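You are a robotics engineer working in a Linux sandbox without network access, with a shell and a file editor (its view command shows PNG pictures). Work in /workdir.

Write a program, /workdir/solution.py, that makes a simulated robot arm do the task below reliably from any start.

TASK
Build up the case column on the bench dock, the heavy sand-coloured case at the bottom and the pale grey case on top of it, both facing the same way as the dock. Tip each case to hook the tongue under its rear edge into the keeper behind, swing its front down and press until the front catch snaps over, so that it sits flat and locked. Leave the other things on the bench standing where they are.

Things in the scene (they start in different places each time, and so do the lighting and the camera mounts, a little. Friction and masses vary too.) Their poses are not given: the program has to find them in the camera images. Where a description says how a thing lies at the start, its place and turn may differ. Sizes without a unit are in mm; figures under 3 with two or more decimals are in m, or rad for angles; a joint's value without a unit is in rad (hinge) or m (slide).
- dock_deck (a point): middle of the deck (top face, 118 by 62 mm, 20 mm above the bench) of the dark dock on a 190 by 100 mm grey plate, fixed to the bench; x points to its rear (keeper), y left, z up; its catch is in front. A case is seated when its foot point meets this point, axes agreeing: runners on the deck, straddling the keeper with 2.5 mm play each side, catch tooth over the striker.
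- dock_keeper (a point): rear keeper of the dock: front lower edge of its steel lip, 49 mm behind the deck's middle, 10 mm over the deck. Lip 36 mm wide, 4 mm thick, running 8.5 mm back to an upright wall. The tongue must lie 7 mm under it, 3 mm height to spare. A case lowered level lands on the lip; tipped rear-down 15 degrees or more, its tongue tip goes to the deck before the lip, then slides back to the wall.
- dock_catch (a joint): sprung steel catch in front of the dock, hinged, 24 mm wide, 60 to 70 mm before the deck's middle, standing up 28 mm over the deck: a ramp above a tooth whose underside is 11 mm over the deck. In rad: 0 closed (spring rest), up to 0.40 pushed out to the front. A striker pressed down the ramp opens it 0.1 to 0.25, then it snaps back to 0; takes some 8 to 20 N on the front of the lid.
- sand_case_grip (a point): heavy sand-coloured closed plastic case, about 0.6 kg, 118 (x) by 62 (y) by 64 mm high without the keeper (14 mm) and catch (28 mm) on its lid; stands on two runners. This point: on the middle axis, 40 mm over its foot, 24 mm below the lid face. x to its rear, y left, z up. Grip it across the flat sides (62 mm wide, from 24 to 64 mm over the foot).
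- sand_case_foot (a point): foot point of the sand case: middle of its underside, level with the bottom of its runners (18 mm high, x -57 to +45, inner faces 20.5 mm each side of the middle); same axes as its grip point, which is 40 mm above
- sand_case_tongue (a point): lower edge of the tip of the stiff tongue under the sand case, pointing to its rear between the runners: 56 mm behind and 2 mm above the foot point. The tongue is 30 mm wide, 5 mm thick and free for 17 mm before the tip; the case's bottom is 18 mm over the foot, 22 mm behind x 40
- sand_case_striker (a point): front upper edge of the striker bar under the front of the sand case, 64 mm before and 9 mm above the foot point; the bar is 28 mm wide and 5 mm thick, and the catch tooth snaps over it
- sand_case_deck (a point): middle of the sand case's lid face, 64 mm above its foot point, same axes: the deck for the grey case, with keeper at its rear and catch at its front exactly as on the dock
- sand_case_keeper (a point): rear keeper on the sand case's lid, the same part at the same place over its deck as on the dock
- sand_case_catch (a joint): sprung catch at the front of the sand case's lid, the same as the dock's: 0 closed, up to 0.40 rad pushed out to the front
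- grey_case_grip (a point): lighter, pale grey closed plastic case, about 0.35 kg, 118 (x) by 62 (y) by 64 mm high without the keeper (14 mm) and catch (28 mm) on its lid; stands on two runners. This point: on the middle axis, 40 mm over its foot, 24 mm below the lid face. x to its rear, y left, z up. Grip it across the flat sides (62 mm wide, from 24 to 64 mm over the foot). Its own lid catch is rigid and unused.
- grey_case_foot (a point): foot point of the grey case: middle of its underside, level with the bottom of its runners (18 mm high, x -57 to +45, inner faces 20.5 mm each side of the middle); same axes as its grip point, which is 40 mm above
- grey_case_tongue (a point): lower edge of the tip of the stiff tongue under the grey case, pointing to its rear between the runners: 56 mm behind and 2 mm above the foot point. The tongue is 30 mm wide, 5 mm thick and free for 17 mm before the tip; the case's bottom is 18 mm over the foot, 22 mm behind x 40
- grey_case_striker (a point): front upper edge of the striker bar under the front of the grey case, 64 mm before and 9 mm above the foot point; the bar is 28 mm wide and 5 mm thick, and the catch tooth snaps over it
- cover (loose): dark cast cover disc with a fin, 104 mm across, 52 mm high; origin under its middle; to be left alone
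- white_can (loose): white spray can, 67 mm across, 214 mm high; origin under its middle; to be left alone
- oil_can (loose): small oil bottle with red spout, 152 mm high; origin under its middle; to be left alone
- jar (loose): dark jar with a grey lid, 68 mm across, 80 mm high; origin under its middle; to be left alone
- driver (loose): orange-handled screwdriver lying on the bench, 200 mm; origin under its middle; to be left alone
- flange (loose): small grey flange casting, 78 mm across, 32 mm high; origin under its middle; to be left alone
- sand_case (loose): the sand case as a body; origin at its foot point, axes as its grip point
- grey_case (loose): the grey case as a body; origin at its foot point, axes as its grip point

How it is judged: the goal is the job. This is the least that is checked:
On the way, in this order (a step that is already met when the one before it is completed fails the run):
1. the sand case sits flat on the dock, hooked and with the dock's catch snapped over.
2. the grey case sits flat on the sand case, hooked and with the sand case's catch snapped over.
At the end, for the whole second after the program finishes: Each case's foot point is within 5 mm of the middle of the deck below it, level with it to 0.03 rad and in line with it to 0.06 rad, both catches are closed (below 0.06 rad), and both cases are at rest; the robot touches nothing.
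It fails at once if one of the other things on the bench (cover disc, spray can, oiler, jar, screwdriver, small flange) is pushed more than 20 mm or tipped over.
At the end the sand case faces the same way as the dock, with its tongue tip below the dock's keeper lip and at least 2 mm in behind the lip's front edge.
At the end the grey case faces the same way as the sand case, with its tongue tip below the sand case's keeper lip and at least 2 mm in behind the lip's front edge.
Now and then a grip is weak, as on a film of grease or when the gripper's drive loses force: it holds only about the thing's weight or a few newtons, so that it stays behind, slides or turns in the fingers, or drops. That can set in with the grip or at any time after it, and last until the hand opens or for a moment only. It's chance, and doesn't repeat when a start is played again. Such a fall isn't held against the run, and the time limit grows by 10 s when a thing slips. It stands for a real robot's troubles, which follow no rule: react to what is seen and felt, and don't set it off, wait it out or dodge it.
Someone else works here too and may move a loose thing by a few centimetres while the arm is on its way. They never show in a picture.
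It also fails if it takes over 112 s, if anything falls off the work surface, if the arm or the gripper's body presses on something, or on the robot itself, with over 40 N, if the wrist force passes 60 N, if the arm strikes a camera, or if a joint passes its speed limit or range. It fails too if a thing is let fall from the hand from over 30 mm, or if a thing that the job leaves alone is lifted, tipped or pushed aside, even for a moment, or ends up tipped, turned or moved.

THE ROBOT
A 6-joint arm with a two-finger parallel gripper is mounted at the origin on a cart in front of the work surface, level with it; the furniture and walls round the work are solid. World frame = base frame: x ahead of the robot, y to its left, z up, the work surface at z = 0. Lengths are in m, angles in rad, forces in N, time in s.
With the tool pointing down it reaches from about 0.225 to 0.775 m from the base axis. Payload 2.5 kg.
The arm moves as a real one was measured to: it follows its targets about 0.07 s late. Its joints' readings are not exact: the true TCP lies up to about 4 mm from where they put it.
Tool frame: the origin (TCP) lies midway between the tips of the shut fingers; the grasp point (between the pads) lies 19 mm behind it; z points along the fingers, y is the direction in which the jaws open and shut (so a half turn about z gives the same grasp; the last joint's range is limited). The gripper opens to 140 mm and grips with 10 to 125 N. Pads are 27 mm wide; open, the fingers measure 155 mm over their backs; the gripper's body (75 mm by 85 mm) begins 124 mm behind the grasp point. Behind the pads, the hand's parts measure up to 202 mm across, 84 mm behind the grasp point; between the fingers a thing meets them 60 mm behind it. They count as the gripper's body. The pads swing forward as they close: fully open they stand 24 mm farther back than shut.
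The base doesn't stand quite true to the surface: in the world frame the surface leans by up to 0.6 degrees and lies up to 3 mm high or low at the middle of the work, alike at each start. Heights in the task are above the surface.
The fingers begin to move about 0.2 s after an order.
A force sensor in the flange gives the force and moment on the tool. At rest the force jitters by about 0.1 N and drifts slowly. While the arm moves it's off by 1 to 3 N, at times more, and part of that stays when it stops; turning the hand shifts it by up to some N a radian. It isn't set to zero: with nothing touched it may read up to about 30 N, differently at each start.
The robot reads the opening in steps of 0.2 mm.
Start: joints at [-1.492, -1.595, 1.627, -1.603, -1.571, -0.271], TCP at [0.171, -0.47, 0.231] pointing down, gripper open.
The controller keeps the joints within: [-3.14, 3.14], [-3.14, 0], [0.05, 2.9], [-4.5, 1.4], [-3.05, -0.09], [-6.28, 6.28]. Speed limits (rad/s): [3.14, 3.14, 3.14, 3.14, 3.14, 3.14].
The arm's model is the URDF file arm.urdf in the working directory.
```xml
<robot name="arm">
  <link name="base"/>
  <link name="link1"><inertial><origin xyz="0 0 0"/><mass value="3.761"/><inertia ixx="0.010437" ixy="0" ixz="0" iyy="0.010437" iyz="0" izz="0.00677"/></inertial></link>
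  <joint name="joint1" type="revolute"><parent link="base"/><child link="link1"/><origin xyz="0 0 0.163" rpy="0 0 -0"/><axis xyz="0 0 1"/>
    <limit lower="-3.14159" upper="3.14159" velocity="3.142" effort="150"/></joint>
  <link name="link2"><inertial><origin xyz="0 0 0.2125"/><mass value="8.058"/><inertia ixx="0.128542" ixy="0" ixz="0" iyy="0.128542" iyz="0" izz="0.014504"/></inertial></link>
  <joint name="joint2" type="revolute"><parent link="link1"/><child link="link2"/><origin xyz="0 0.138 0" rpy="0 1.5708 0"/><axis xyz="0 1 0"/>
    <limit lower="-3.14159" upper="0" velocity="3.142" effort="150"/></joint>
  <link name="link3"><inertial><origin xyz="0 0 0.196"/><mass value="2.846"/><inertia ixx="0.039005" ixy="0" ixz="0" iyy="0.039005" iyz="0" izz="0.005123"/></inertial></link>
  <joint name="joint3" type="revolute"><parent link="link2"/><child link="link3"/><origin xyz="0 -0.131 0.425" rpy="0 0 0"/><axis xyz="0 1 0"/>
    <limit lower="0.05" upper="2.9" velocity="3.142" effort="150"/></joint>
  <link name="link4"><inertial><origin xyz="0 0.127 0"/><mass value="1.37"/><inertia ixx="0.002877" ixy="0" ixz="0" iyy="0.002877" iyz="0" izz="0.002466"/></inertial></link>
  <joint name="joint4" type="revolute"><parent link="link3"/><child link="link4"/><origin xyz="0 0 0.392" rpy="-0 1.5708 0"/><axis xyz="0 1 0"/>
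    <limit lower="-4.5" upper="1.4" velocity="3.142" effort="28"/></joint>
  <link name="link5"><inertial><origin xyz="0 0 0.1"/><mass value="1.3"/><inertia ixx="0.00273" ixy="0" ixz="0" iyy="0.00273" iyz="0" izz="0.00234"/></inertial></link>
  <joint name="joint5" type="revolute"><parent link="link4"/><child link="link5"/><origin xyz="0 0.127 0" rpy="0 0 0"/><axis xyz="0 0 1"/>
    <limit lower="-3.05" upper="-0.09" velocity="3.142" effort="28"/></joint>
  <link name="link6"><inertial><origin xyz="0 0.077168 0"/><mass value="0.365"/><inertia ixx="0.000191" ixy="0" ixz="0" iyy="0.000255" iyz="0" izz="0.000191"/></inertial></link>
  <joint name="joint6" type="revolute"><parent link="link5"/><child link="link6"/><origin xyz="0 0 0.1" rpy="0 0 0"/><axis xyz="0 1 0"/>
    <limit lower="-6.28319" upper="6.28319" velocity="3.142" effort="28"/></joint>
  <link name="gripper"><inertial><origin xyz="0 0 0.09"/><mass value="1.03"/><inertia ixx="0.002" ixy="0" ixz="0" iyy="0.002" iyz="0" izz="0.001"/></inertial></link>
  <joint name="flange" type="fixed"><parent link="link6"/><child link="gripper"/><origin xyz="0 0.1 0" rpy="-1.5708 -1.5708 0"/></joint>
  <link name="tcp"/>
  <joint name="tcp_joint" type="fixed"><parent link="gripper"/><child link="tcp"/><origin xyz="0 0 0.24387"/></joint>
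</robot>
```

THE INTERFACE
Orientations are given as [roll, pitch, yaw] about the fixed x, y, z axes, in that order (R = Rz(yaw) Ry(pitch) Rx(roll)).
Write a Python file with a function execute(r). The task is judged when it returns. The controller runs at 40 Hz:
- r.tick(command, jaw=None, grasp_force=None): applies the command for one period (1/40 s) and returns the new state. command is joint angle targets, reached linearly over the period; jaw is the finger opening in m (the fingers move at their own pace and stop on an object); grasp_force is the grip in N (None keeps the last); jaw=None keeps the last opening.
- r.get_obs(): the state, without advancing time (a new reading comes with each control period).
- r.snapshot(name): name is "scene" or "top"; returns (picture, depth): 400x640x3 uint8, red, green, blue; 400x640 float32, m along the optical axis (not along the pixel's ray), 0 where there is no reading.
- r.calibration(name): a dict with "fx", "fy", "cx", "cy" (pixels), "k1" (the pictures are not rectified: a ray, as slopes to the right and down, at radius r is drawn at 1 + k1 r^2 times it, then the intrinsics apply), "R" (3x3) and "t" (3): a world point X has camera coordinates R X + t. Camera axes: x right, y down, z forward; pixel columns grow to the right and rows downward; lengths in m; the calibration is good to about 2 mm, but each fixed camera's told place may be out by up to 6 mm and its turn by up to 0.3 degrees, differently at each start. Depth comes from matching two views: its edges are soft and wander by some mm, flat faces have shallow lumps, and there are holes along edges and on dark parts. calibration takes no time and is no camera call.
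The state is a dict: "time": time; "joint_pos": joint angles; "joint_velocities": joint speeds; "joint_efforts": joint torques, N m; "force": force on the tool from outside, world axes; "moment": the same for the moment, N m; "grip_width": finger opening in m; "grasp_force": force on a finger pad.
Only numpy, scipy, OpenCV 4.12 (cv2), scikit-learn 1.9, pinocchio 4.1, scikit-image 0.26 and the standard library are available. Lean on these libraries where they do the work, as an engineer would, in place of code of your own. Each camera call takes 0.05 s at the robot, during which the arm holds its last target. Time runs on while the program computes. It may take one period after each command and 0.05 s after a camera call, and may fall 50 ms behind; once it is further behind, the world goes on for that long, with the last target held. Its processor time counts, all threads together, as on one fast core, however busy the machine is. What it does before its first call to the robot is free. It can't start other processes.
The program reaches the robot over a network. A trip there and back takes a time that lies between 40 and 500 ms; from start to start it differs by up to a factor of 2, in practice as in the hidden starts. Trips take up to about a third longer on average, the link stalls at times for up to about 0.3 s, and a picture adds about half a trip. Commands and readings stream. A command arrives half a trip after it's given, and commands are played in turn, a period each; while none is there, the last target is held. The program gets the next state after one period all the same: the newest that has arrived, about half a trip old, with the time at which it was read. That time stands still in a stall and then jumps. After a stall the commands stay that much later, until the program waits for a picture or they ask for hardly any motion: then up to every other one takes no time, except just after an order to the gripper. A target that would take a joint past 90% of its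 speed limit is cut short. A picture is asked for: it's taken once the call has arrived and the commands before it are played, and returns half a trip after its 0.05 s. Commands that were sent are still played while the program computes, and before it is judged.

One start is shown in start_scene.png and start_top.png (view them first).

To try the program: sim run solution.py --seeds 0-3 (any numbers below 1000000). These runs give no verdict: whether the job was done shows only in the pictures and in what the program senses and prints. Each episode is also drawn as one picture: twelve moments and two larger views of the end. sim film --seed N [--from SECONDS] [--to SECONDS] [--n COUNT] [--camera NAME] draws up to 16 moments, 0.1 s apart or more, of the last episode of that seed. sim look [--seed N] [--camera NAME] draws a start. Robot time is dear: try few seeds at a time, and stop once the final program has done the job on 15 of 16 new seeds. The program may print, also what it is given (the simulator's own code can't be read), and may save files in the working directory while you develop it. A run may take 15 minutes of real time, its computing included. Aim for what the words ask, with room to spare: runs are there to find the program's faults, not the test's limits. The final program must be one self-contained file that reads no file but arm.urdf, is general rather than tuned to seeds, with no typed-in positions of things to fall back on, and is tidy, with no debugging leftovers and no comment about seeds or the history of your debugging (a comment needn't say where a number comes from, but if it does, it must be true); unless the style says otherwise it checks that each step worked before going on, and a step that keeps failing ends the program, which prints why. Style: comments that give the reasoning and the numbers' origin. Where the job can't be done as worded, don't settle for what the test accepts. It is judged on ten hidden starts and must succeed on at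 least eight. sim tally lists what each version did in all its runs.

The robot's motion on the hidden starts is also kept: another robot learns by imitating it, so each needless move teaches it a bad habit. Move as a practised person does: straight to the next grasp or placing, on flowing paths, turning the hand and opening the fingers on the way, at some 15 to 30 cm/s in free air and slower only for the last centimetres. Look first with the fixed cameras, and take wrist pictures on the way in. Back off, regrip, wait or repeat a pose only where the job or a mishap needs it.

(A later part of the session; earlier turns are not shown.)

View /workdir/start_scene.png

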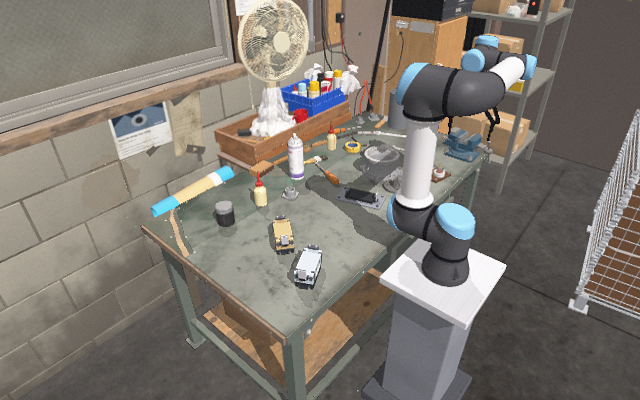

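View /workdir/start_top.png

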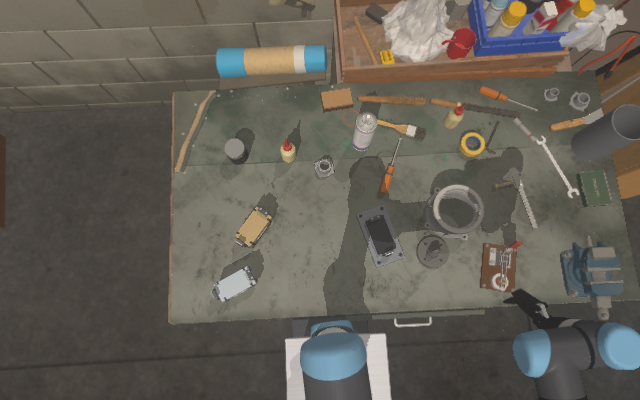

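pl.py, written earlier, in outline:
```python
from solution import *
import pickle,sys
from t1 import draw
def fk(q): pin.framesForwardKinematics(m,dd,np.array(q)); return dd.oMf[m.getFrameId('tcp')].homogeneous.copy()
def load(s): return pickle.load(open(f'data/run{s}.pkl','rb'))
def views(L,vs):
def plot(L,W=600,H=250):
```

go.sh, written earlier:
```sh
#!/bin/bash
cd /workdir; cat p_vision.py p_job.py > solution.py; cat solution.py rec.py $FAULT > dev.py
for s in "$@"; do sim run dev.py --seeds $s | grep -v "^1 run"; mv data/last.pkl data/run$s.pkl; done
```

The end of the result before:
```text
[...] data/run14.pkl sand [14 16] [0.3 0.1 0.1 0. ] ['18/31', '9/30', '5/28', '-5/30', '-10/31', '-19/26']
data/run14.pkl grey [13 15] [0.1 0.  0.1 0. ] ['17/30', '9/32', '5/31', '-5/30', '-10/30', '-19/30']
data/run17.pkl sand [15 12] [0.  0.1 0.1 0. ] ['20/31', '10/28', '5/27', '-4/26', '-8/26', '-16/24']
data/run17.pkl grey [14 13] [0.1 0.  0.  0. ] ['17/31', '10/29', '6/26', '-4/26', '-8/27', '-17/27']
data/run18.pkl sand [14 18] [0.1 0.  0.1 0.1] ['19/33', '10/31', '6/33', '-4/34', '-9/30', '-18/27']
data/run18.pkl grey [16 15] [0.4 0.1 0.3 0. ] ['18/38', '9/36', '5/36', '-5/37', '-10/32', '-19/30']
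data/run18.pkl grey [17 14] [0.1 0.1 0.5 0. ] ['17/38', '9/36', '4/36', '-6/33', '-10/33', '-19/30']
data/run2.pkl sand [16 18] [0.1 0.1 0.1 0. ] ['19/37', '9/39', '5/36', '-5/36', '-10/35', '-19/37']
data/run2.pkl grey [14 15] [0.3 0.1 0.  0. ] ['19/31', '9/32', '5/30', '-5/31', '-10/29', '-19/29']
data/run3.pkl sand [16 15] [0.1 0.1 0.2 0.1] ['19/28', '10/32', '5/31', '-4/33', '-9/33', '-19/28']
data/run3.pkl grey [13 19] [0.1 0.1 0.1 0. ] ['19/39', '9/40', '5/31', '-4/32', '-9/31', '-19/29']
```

```bash
cd /workdir; ./go.sh 100 101 102 103 104 105 2>&1 | grep -v "drawn\|printed:"
```

```text
seed 100: ran (37.44 s, 1.14 s of it while the program computed)
  peaks (forces smoothed over 0.04 s; joint_speed as a share of its limit): {'wrist_N': 27.3, 'joint_speed': 0.33}
       best sand [ 1.6  2.2 -0.  -0.  -0.   0.3] 32 sig 0.0001
       best sand [ 5.7 -6.3 -1.8 -0.1  0.8 -0. ] 31 sig 0.08
       feel 1 -1.8 F [-1.   1.9  4.4] t 10.9 dur 1.925
       feel 0 57.08 F [-3.7  1.1  0.5] t 12.5 dur 1.6
       feel 2 -1.19 F [0.6 3.4 9.5] t 15.4 dur 2.875
       best sand [-0.2 -1.1 -2.2 -0.1  0.3 -0.5] 61 sig 0.025
    the sand case is seated and locked
       best grey [ 0.3 -2.6  0.  -0.   0.  -0.4] 32 sig 0.0001
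       best grey [ 0.4 -6.   0.2 -0.  -0.4 -0. ] 31 sig 0.08
       feel 1 -0.64 F [-1.   0.7  5.1] t 26.7 dur 1.725
       feel 0 59.06 F [-4.5 -0.3  1.6] t 28.7 dur 2.025
       feel 2 -1.43 F [-0.7  2.1 10.3] t 31.4 dur 2.7
       best grey [ 0.7 -1.1 -2.  -0.2 -0.2 -0.3] 62 sig 0.025
    the grey case is seated and locked
    done at 33.5
    FINAL sand(earlier) [-0.2 -1.1  0.  -0.   0.  -0.5]  grey/sand [ 0.7 -1.  -1.5 -0.2 -0.2 -0.2] [31 30]
seed 101: ran (36.52 s, 1.18 s of it while the program computed)
  peaks (forces smoothed over 0.04 s; joint_speed as a share of its limit): {'wrist_N': 29.39, 'joint_speed': 0.58}
       best sand [-0.9 -2.3 -0.   0.   0.  -0.7] 29 sig 0.0001
       best sand [ 8.5  5.7 -0.6 -0.   0.5 -0. ] 31 sig 0.08
       feel 1 -1.21 F [-0.5 -0.7  4.2] t 10.9 dur 1.8
       feel 0 56.67 F [-4.1 -0.6  0.5] t 12.6 dur 1.6
       feel 2 -0.1 F [ 1.1  0.9 10. ] t 15.3 dur 2.75
       best sand [ 0.3 -2.2 -2.1 -0.1  0.   0.1] 61 sig 0.025
    the sand case is seated and locked
       best grey [ 0.2  1.6 -0.  -0.  -0.   0.1] 34 sig 0.0001
       best grey [ 1.5  5.1 -0.5 -0.  -0.1 -0. ] 35 sig 0.08
       feel 1 -2.32 F [-1.3  0.9  4.5] t 25.8 dur 2.05
       feel 0 58.0 F [-3.7  0.6  0. ] t 27.6 dur 1.775
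       feel 2 0.16 F [-1.6  2.6 11.4] t 30.3 dur 2.775
       best grey [ 0.6 -0.8 -1.9 -0.1  0.5 -0.3] 61 sig 0.025
    the grey case is seated and locked
    done at 32.6
    FINAL sand(earlier) [ 0.3 -2.2  0.   0.  -0.   0.1]  grey/sand [ 0.6 -0.9 -2.  -0.1  0.1 -0.1] [29 33]
seed 102: ran (38.38 s, 1.22 s of it while the program computed)
  peaks (forces smoothed over 0.04 s; joint_speed as a share of its limit): {'wrist_N': 30.29, 'joint_speed': 0.35}; upsets: ['sand_case was moved 26 mm at 3.8 s']
       best sand [-26.3   1.    0.    0.   -0.   -0.1] 26 sig 0.0001
    the sand case has been moved
       best sand [ 4.6  5.8 -1.8 -0.  -0.  -0. ] 21 sig 0.08
       feel 1 -1.6 F [-0.8  1.   5.3] t 11.9 dur 1.95
       feel 0 56.35 F [-3.8  0.6  0.1] t 13.5 dur 1.6
       feel 2 0.09 F [2.4 1.8 9.5] t 16.1 dur 2.6
       best sand [-0.6 -0.7 -2.6 -0.1  0.1 -0.5] 60 sig 0.025
    the sand case is seated and locked
       best grey [-1.2  0.1 -0.  -0.   0.  -0.4] 30 sig 0.0001
       best grey [-1.6  5.  -2.2 -0.  -0.2 -0.1] 29 sig 0.08
       feel 1 -1.23 F [-0.8  0.9  3.6] t 27.9 dur 1.825
       feel 0 59.76 F [-3.9  0.2  0.9] t 30.1 dur 2.175
       feel 2 -0.87 F [ 2.   2.2 12.6] t 32.5 dur 2.45
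       best grey [ 0.8 -0.2 -3.  -0.1 -0.4 -0.3] 61 sig 0.025
    the grey case is seated and locked
    done at 34.6
    FINAL sand(earlier) [-0.6 -0.7  0.   0.   0.  -0.5]  grey/sand [ 0.8 -0.3 -3.  -0.1 -0.4 -0.3] [32 29]
seed 103: ran (33.02 s, 1.19 s of it while the program computed)
  peaks (forces smoothed over 0.04 s; joint_speed as a share of its limit): {'wrist_N': 23.5, 'joint_speed': 0.28}; upsets: ['sand_case was moved 18 mm at 3.4 s']
       best sand [ -2.6 -15.6   0.   -0.    0.   -0.5] 31 sig 0.0001
    the sand case has been moved
       best sand [ 2.2  4.  -1.6 -0.  -1.1 -0. ] 29 sig 0.08
       feel 1 -1.82 F [-1.   2.1  4.6] t 10.8 dur 1.825
       feel 0 54.94 F [-4.1  0.9  0.1] t 12.0 dur 1.2
       feel 2 1.12 F [ 0.5  3.1 10.3] t 14.2 dur 2.2
       best sand [-0.6 -0.8 -0.9 -0.1 -0.  -0.2] 57 sig 0.025
    the sand case is seated and locked
       best grey [-0.1  1.7 -0.  -0.  -0.  -0.4] 33 sig 0.0001
       best grey [ 2.4  3.8 -1.  -0.1 -0.4 -0. ] 30 sig 0.08
       feel 1 -1.67 F [-0.1  0.9  3.5] t 23.5 dur 1.8
       feel 0 58.61 F [-3.9  1.   1.1] t 25.3 dur 1.725
       feel 2 -0.24 F [0.7 1.9 9.2] t 27.7 dur 2.45
       best grey [ 0.8 -1.1 -2.1 -0.2 -0.3 -0. ] 59 sig 0.025
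    the grey case is seated and locked
    done at 29.7
    FINAL sand(earlier) [-0.6 -0.8  0.   0.  -0.  -0.2]  grey/sand [ 0.8 -1.1 -2.  -0.2 -0.4 -0. ] [29 29]
seed 104: ran (33.7 s, 1.13 s of it while the program computed)
  peaks (forces smoothed over 0.04 s; joint_speed as a share of its limit): {'wrist_N': 22.4, 'joint_speed': 0.39}
       best sand [-0.9  1.7  0.  -0.   0.  -0.9] 23 sig 0.0001
       best sand [ 0.8  0.8 -2.2  0.  -0.1 -0.1] 21 sig 0.08
       feel 1 -0.86 F [-0.7  1.   4.2] t 10.5 dur 1.625
       feel 0 56.55 F [-3.9  1.6 -0.2] t 11.8 dur 1.4
       feel 2 -1.14 F [ 3.5  2.2 10.6] t 14.3 dur 2.5
       best sand [-0.4 -0.1 -1.6 -0.  -0.3 -0.3] 54 sig 0.025
    the sand case is seated and locked
       best grey [ 2.5 -0.3 -0.  -0.  -0.  -0.7] 32 sig 0.0001
       best grey [-0.1  0.3 -0.3 -0.   0.4 -0.1] 29 sig 0.08
       feel 1 -1.04 F [-1.1  0.7  4.3] t 24.1 dur 1.65
       feel 0 59.41 F [-4.3  0.8  0.3] t 26.0 dur 1.875
       feel 2 -1.14 F [-1.   1.9 10.3] t 28.5 dur 2.475
       best grey [-0.2 -0.2 -1.5 -0.1 -0.2 -0.2] 60 sig 0.025
    the grey case is seated and locked
    done at 30.5
    FINAL sand(earlier) [-0.4 -0.1  0.  -0.   0.  -0.3]  grey/sand [-0.2 -0.2 -1.4 -0.  -0.4 -0.1] [28 31]
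seed 105: ran (48.53 s, 1.63 s of it while the program computed)
  peaks (forces smoothed over 0.04 s; joint_speed as a share of its limit): {'wrist_N': 27.54, 'joint_speed': 0.32}; upsets: ['sand_case was moved 29 mm at 3.7 s']
       best sand [21.3 19.5  0.   0.  -0.  -0.3] 25 sig 0.0001
    the sand case has been moved
       best sand [ 1.7  6.3 -1.   0.   0.1 -0.1] 33 sig 0.08
       feel 1 -3.89 F [-0.7  0.8  7.9] t 10.7 dur 2.3
       feel 0 50.71 F [-4.2  0.3  5. ] t 11.6 dur 0.925
    sand case: the tongue stopped short of the keeper's wall
       feel 1 3.93 F [-0.6  0.2  9.6] t 18.5 dur 3.475
       best sand [-0.4 -8.9 -0.5 -0.5 -0.  -0.7] 25 sig 0.1
       rear sand 50
       best sand [-0.1  0.1 -0.  -0.   0.  -0.1] 27 sig 0.0001
       best sand [ 2.   6.2 -1.2  0.   1.1 -0.1] 33 sig 0.08
       feel 1 -0.86 F [-0.   1.2  3.6] t 26.5 dur 1.6
       feel 0 56.82 F [-4.1  1.2  0.8] t 28.0 dur 1.475
       feel 2 -0.26 F [0.1 1.7 9.5] t 30.4 dur 2.45
       best sand [ 1.1 -0.6 -1.5 -0.2  0.   0. ] 59 sig 0.025
    the sand case is seated and locked
       best grey [ 0.5  2.7 -0.  -0.   0.   0.4] 34 sig 0.0001
       best grey [-0.2  5.7 -1.9 -0.   0.8  0. ] 38 sig 0.08
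       feel 1 -1.94 F [-1.1  0.9  3.9] t 39.1 dur 1.825
       feel 0 57.54 F [-3.9  0.3  0.5] t 40.7 dur 1.55
       feel 2 -0.21 F [-1.9  2.1 13.1] t 43.0 dur 2.4
       best grey [ 1.  -0.3 -1.6 -0.2 -0.3  0.1] 58 sig 0.025
    the grey case is seated and locked
    done at 45.1
    FINAL sand(earlier) [ 1.1 -0.6 -0.  -0.   0.   0. ]  grey/sand [ 0.9 -0.2 -1.3 -0.2 -0.1  0.1] [27 30]
```

```bash
cd /workdir; cat > t7.py <<'E'
from pl import *
rows=[]
for s in sys.argv[1:]:
    L=load(s); T=[fk(t[0]) for t in L['ticks'][:L['end']]]; P=np.array([t[:3,3] for t in T]); tm=np.array([t[2]['time'] for t in L['ticks'][:L['end']]])
    im=np.full((260,1800,3),255,np.uint8); v=np.r_[0,np.linalg.norm(np.diff(P,axis=0),axis=1)*40]
    for y in (0,.1,.2,.3): cv2.line(im,(0,int(250-y*700)),(1400,int(250-y*700)),(220,220,220))
    gf=np.array([t[2]['grasp_force'] for t in L['ticks'][:L['end']]]); w=np.array([t[2]['grip_width'] for t in L['ticks'][:L['end']]])
    for y,c in ((v,(0,0,255)),(P[:,2],(255,0,0)),(gf/1000,(0,160,0)),(w,(150,150,150))): cv2.polylines(im,[np.c_[tm*30,250-y*700].astype(np.int32)],False,c,1,cv2.LINE_AA)
    cv2.polylines(im,[np.c_[1600-P[:,1]*380,250-P[:,2]*700].astype(np.int32)],False,(255,0,0),1,cv2.LINE_AA)
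    cv2.polylines(im,[np.c_[1600-P[:,1]*380,290-P[:,0]*380].astype(np.int32)],False,(0,0,0),1,cv2.LINE_AA)
    rows.append(im)
L=load(101); ims=[]
for e in L['ev']:
    if e[0]=='fit' and e[5][4]==.005: ims+=[draw(v,e[2],e[6],8,27) for v in views(L,e[3])]
rows.append(np.pad(np.hstack(ims),((0,0),(0,40),(0,0)))); rows.append(plot(load(105)))
cv2.imwrite('pics/m.png',np.vstack(rows))
E
python t7.py 100 101 105
```

View /workdir/pics/m.png

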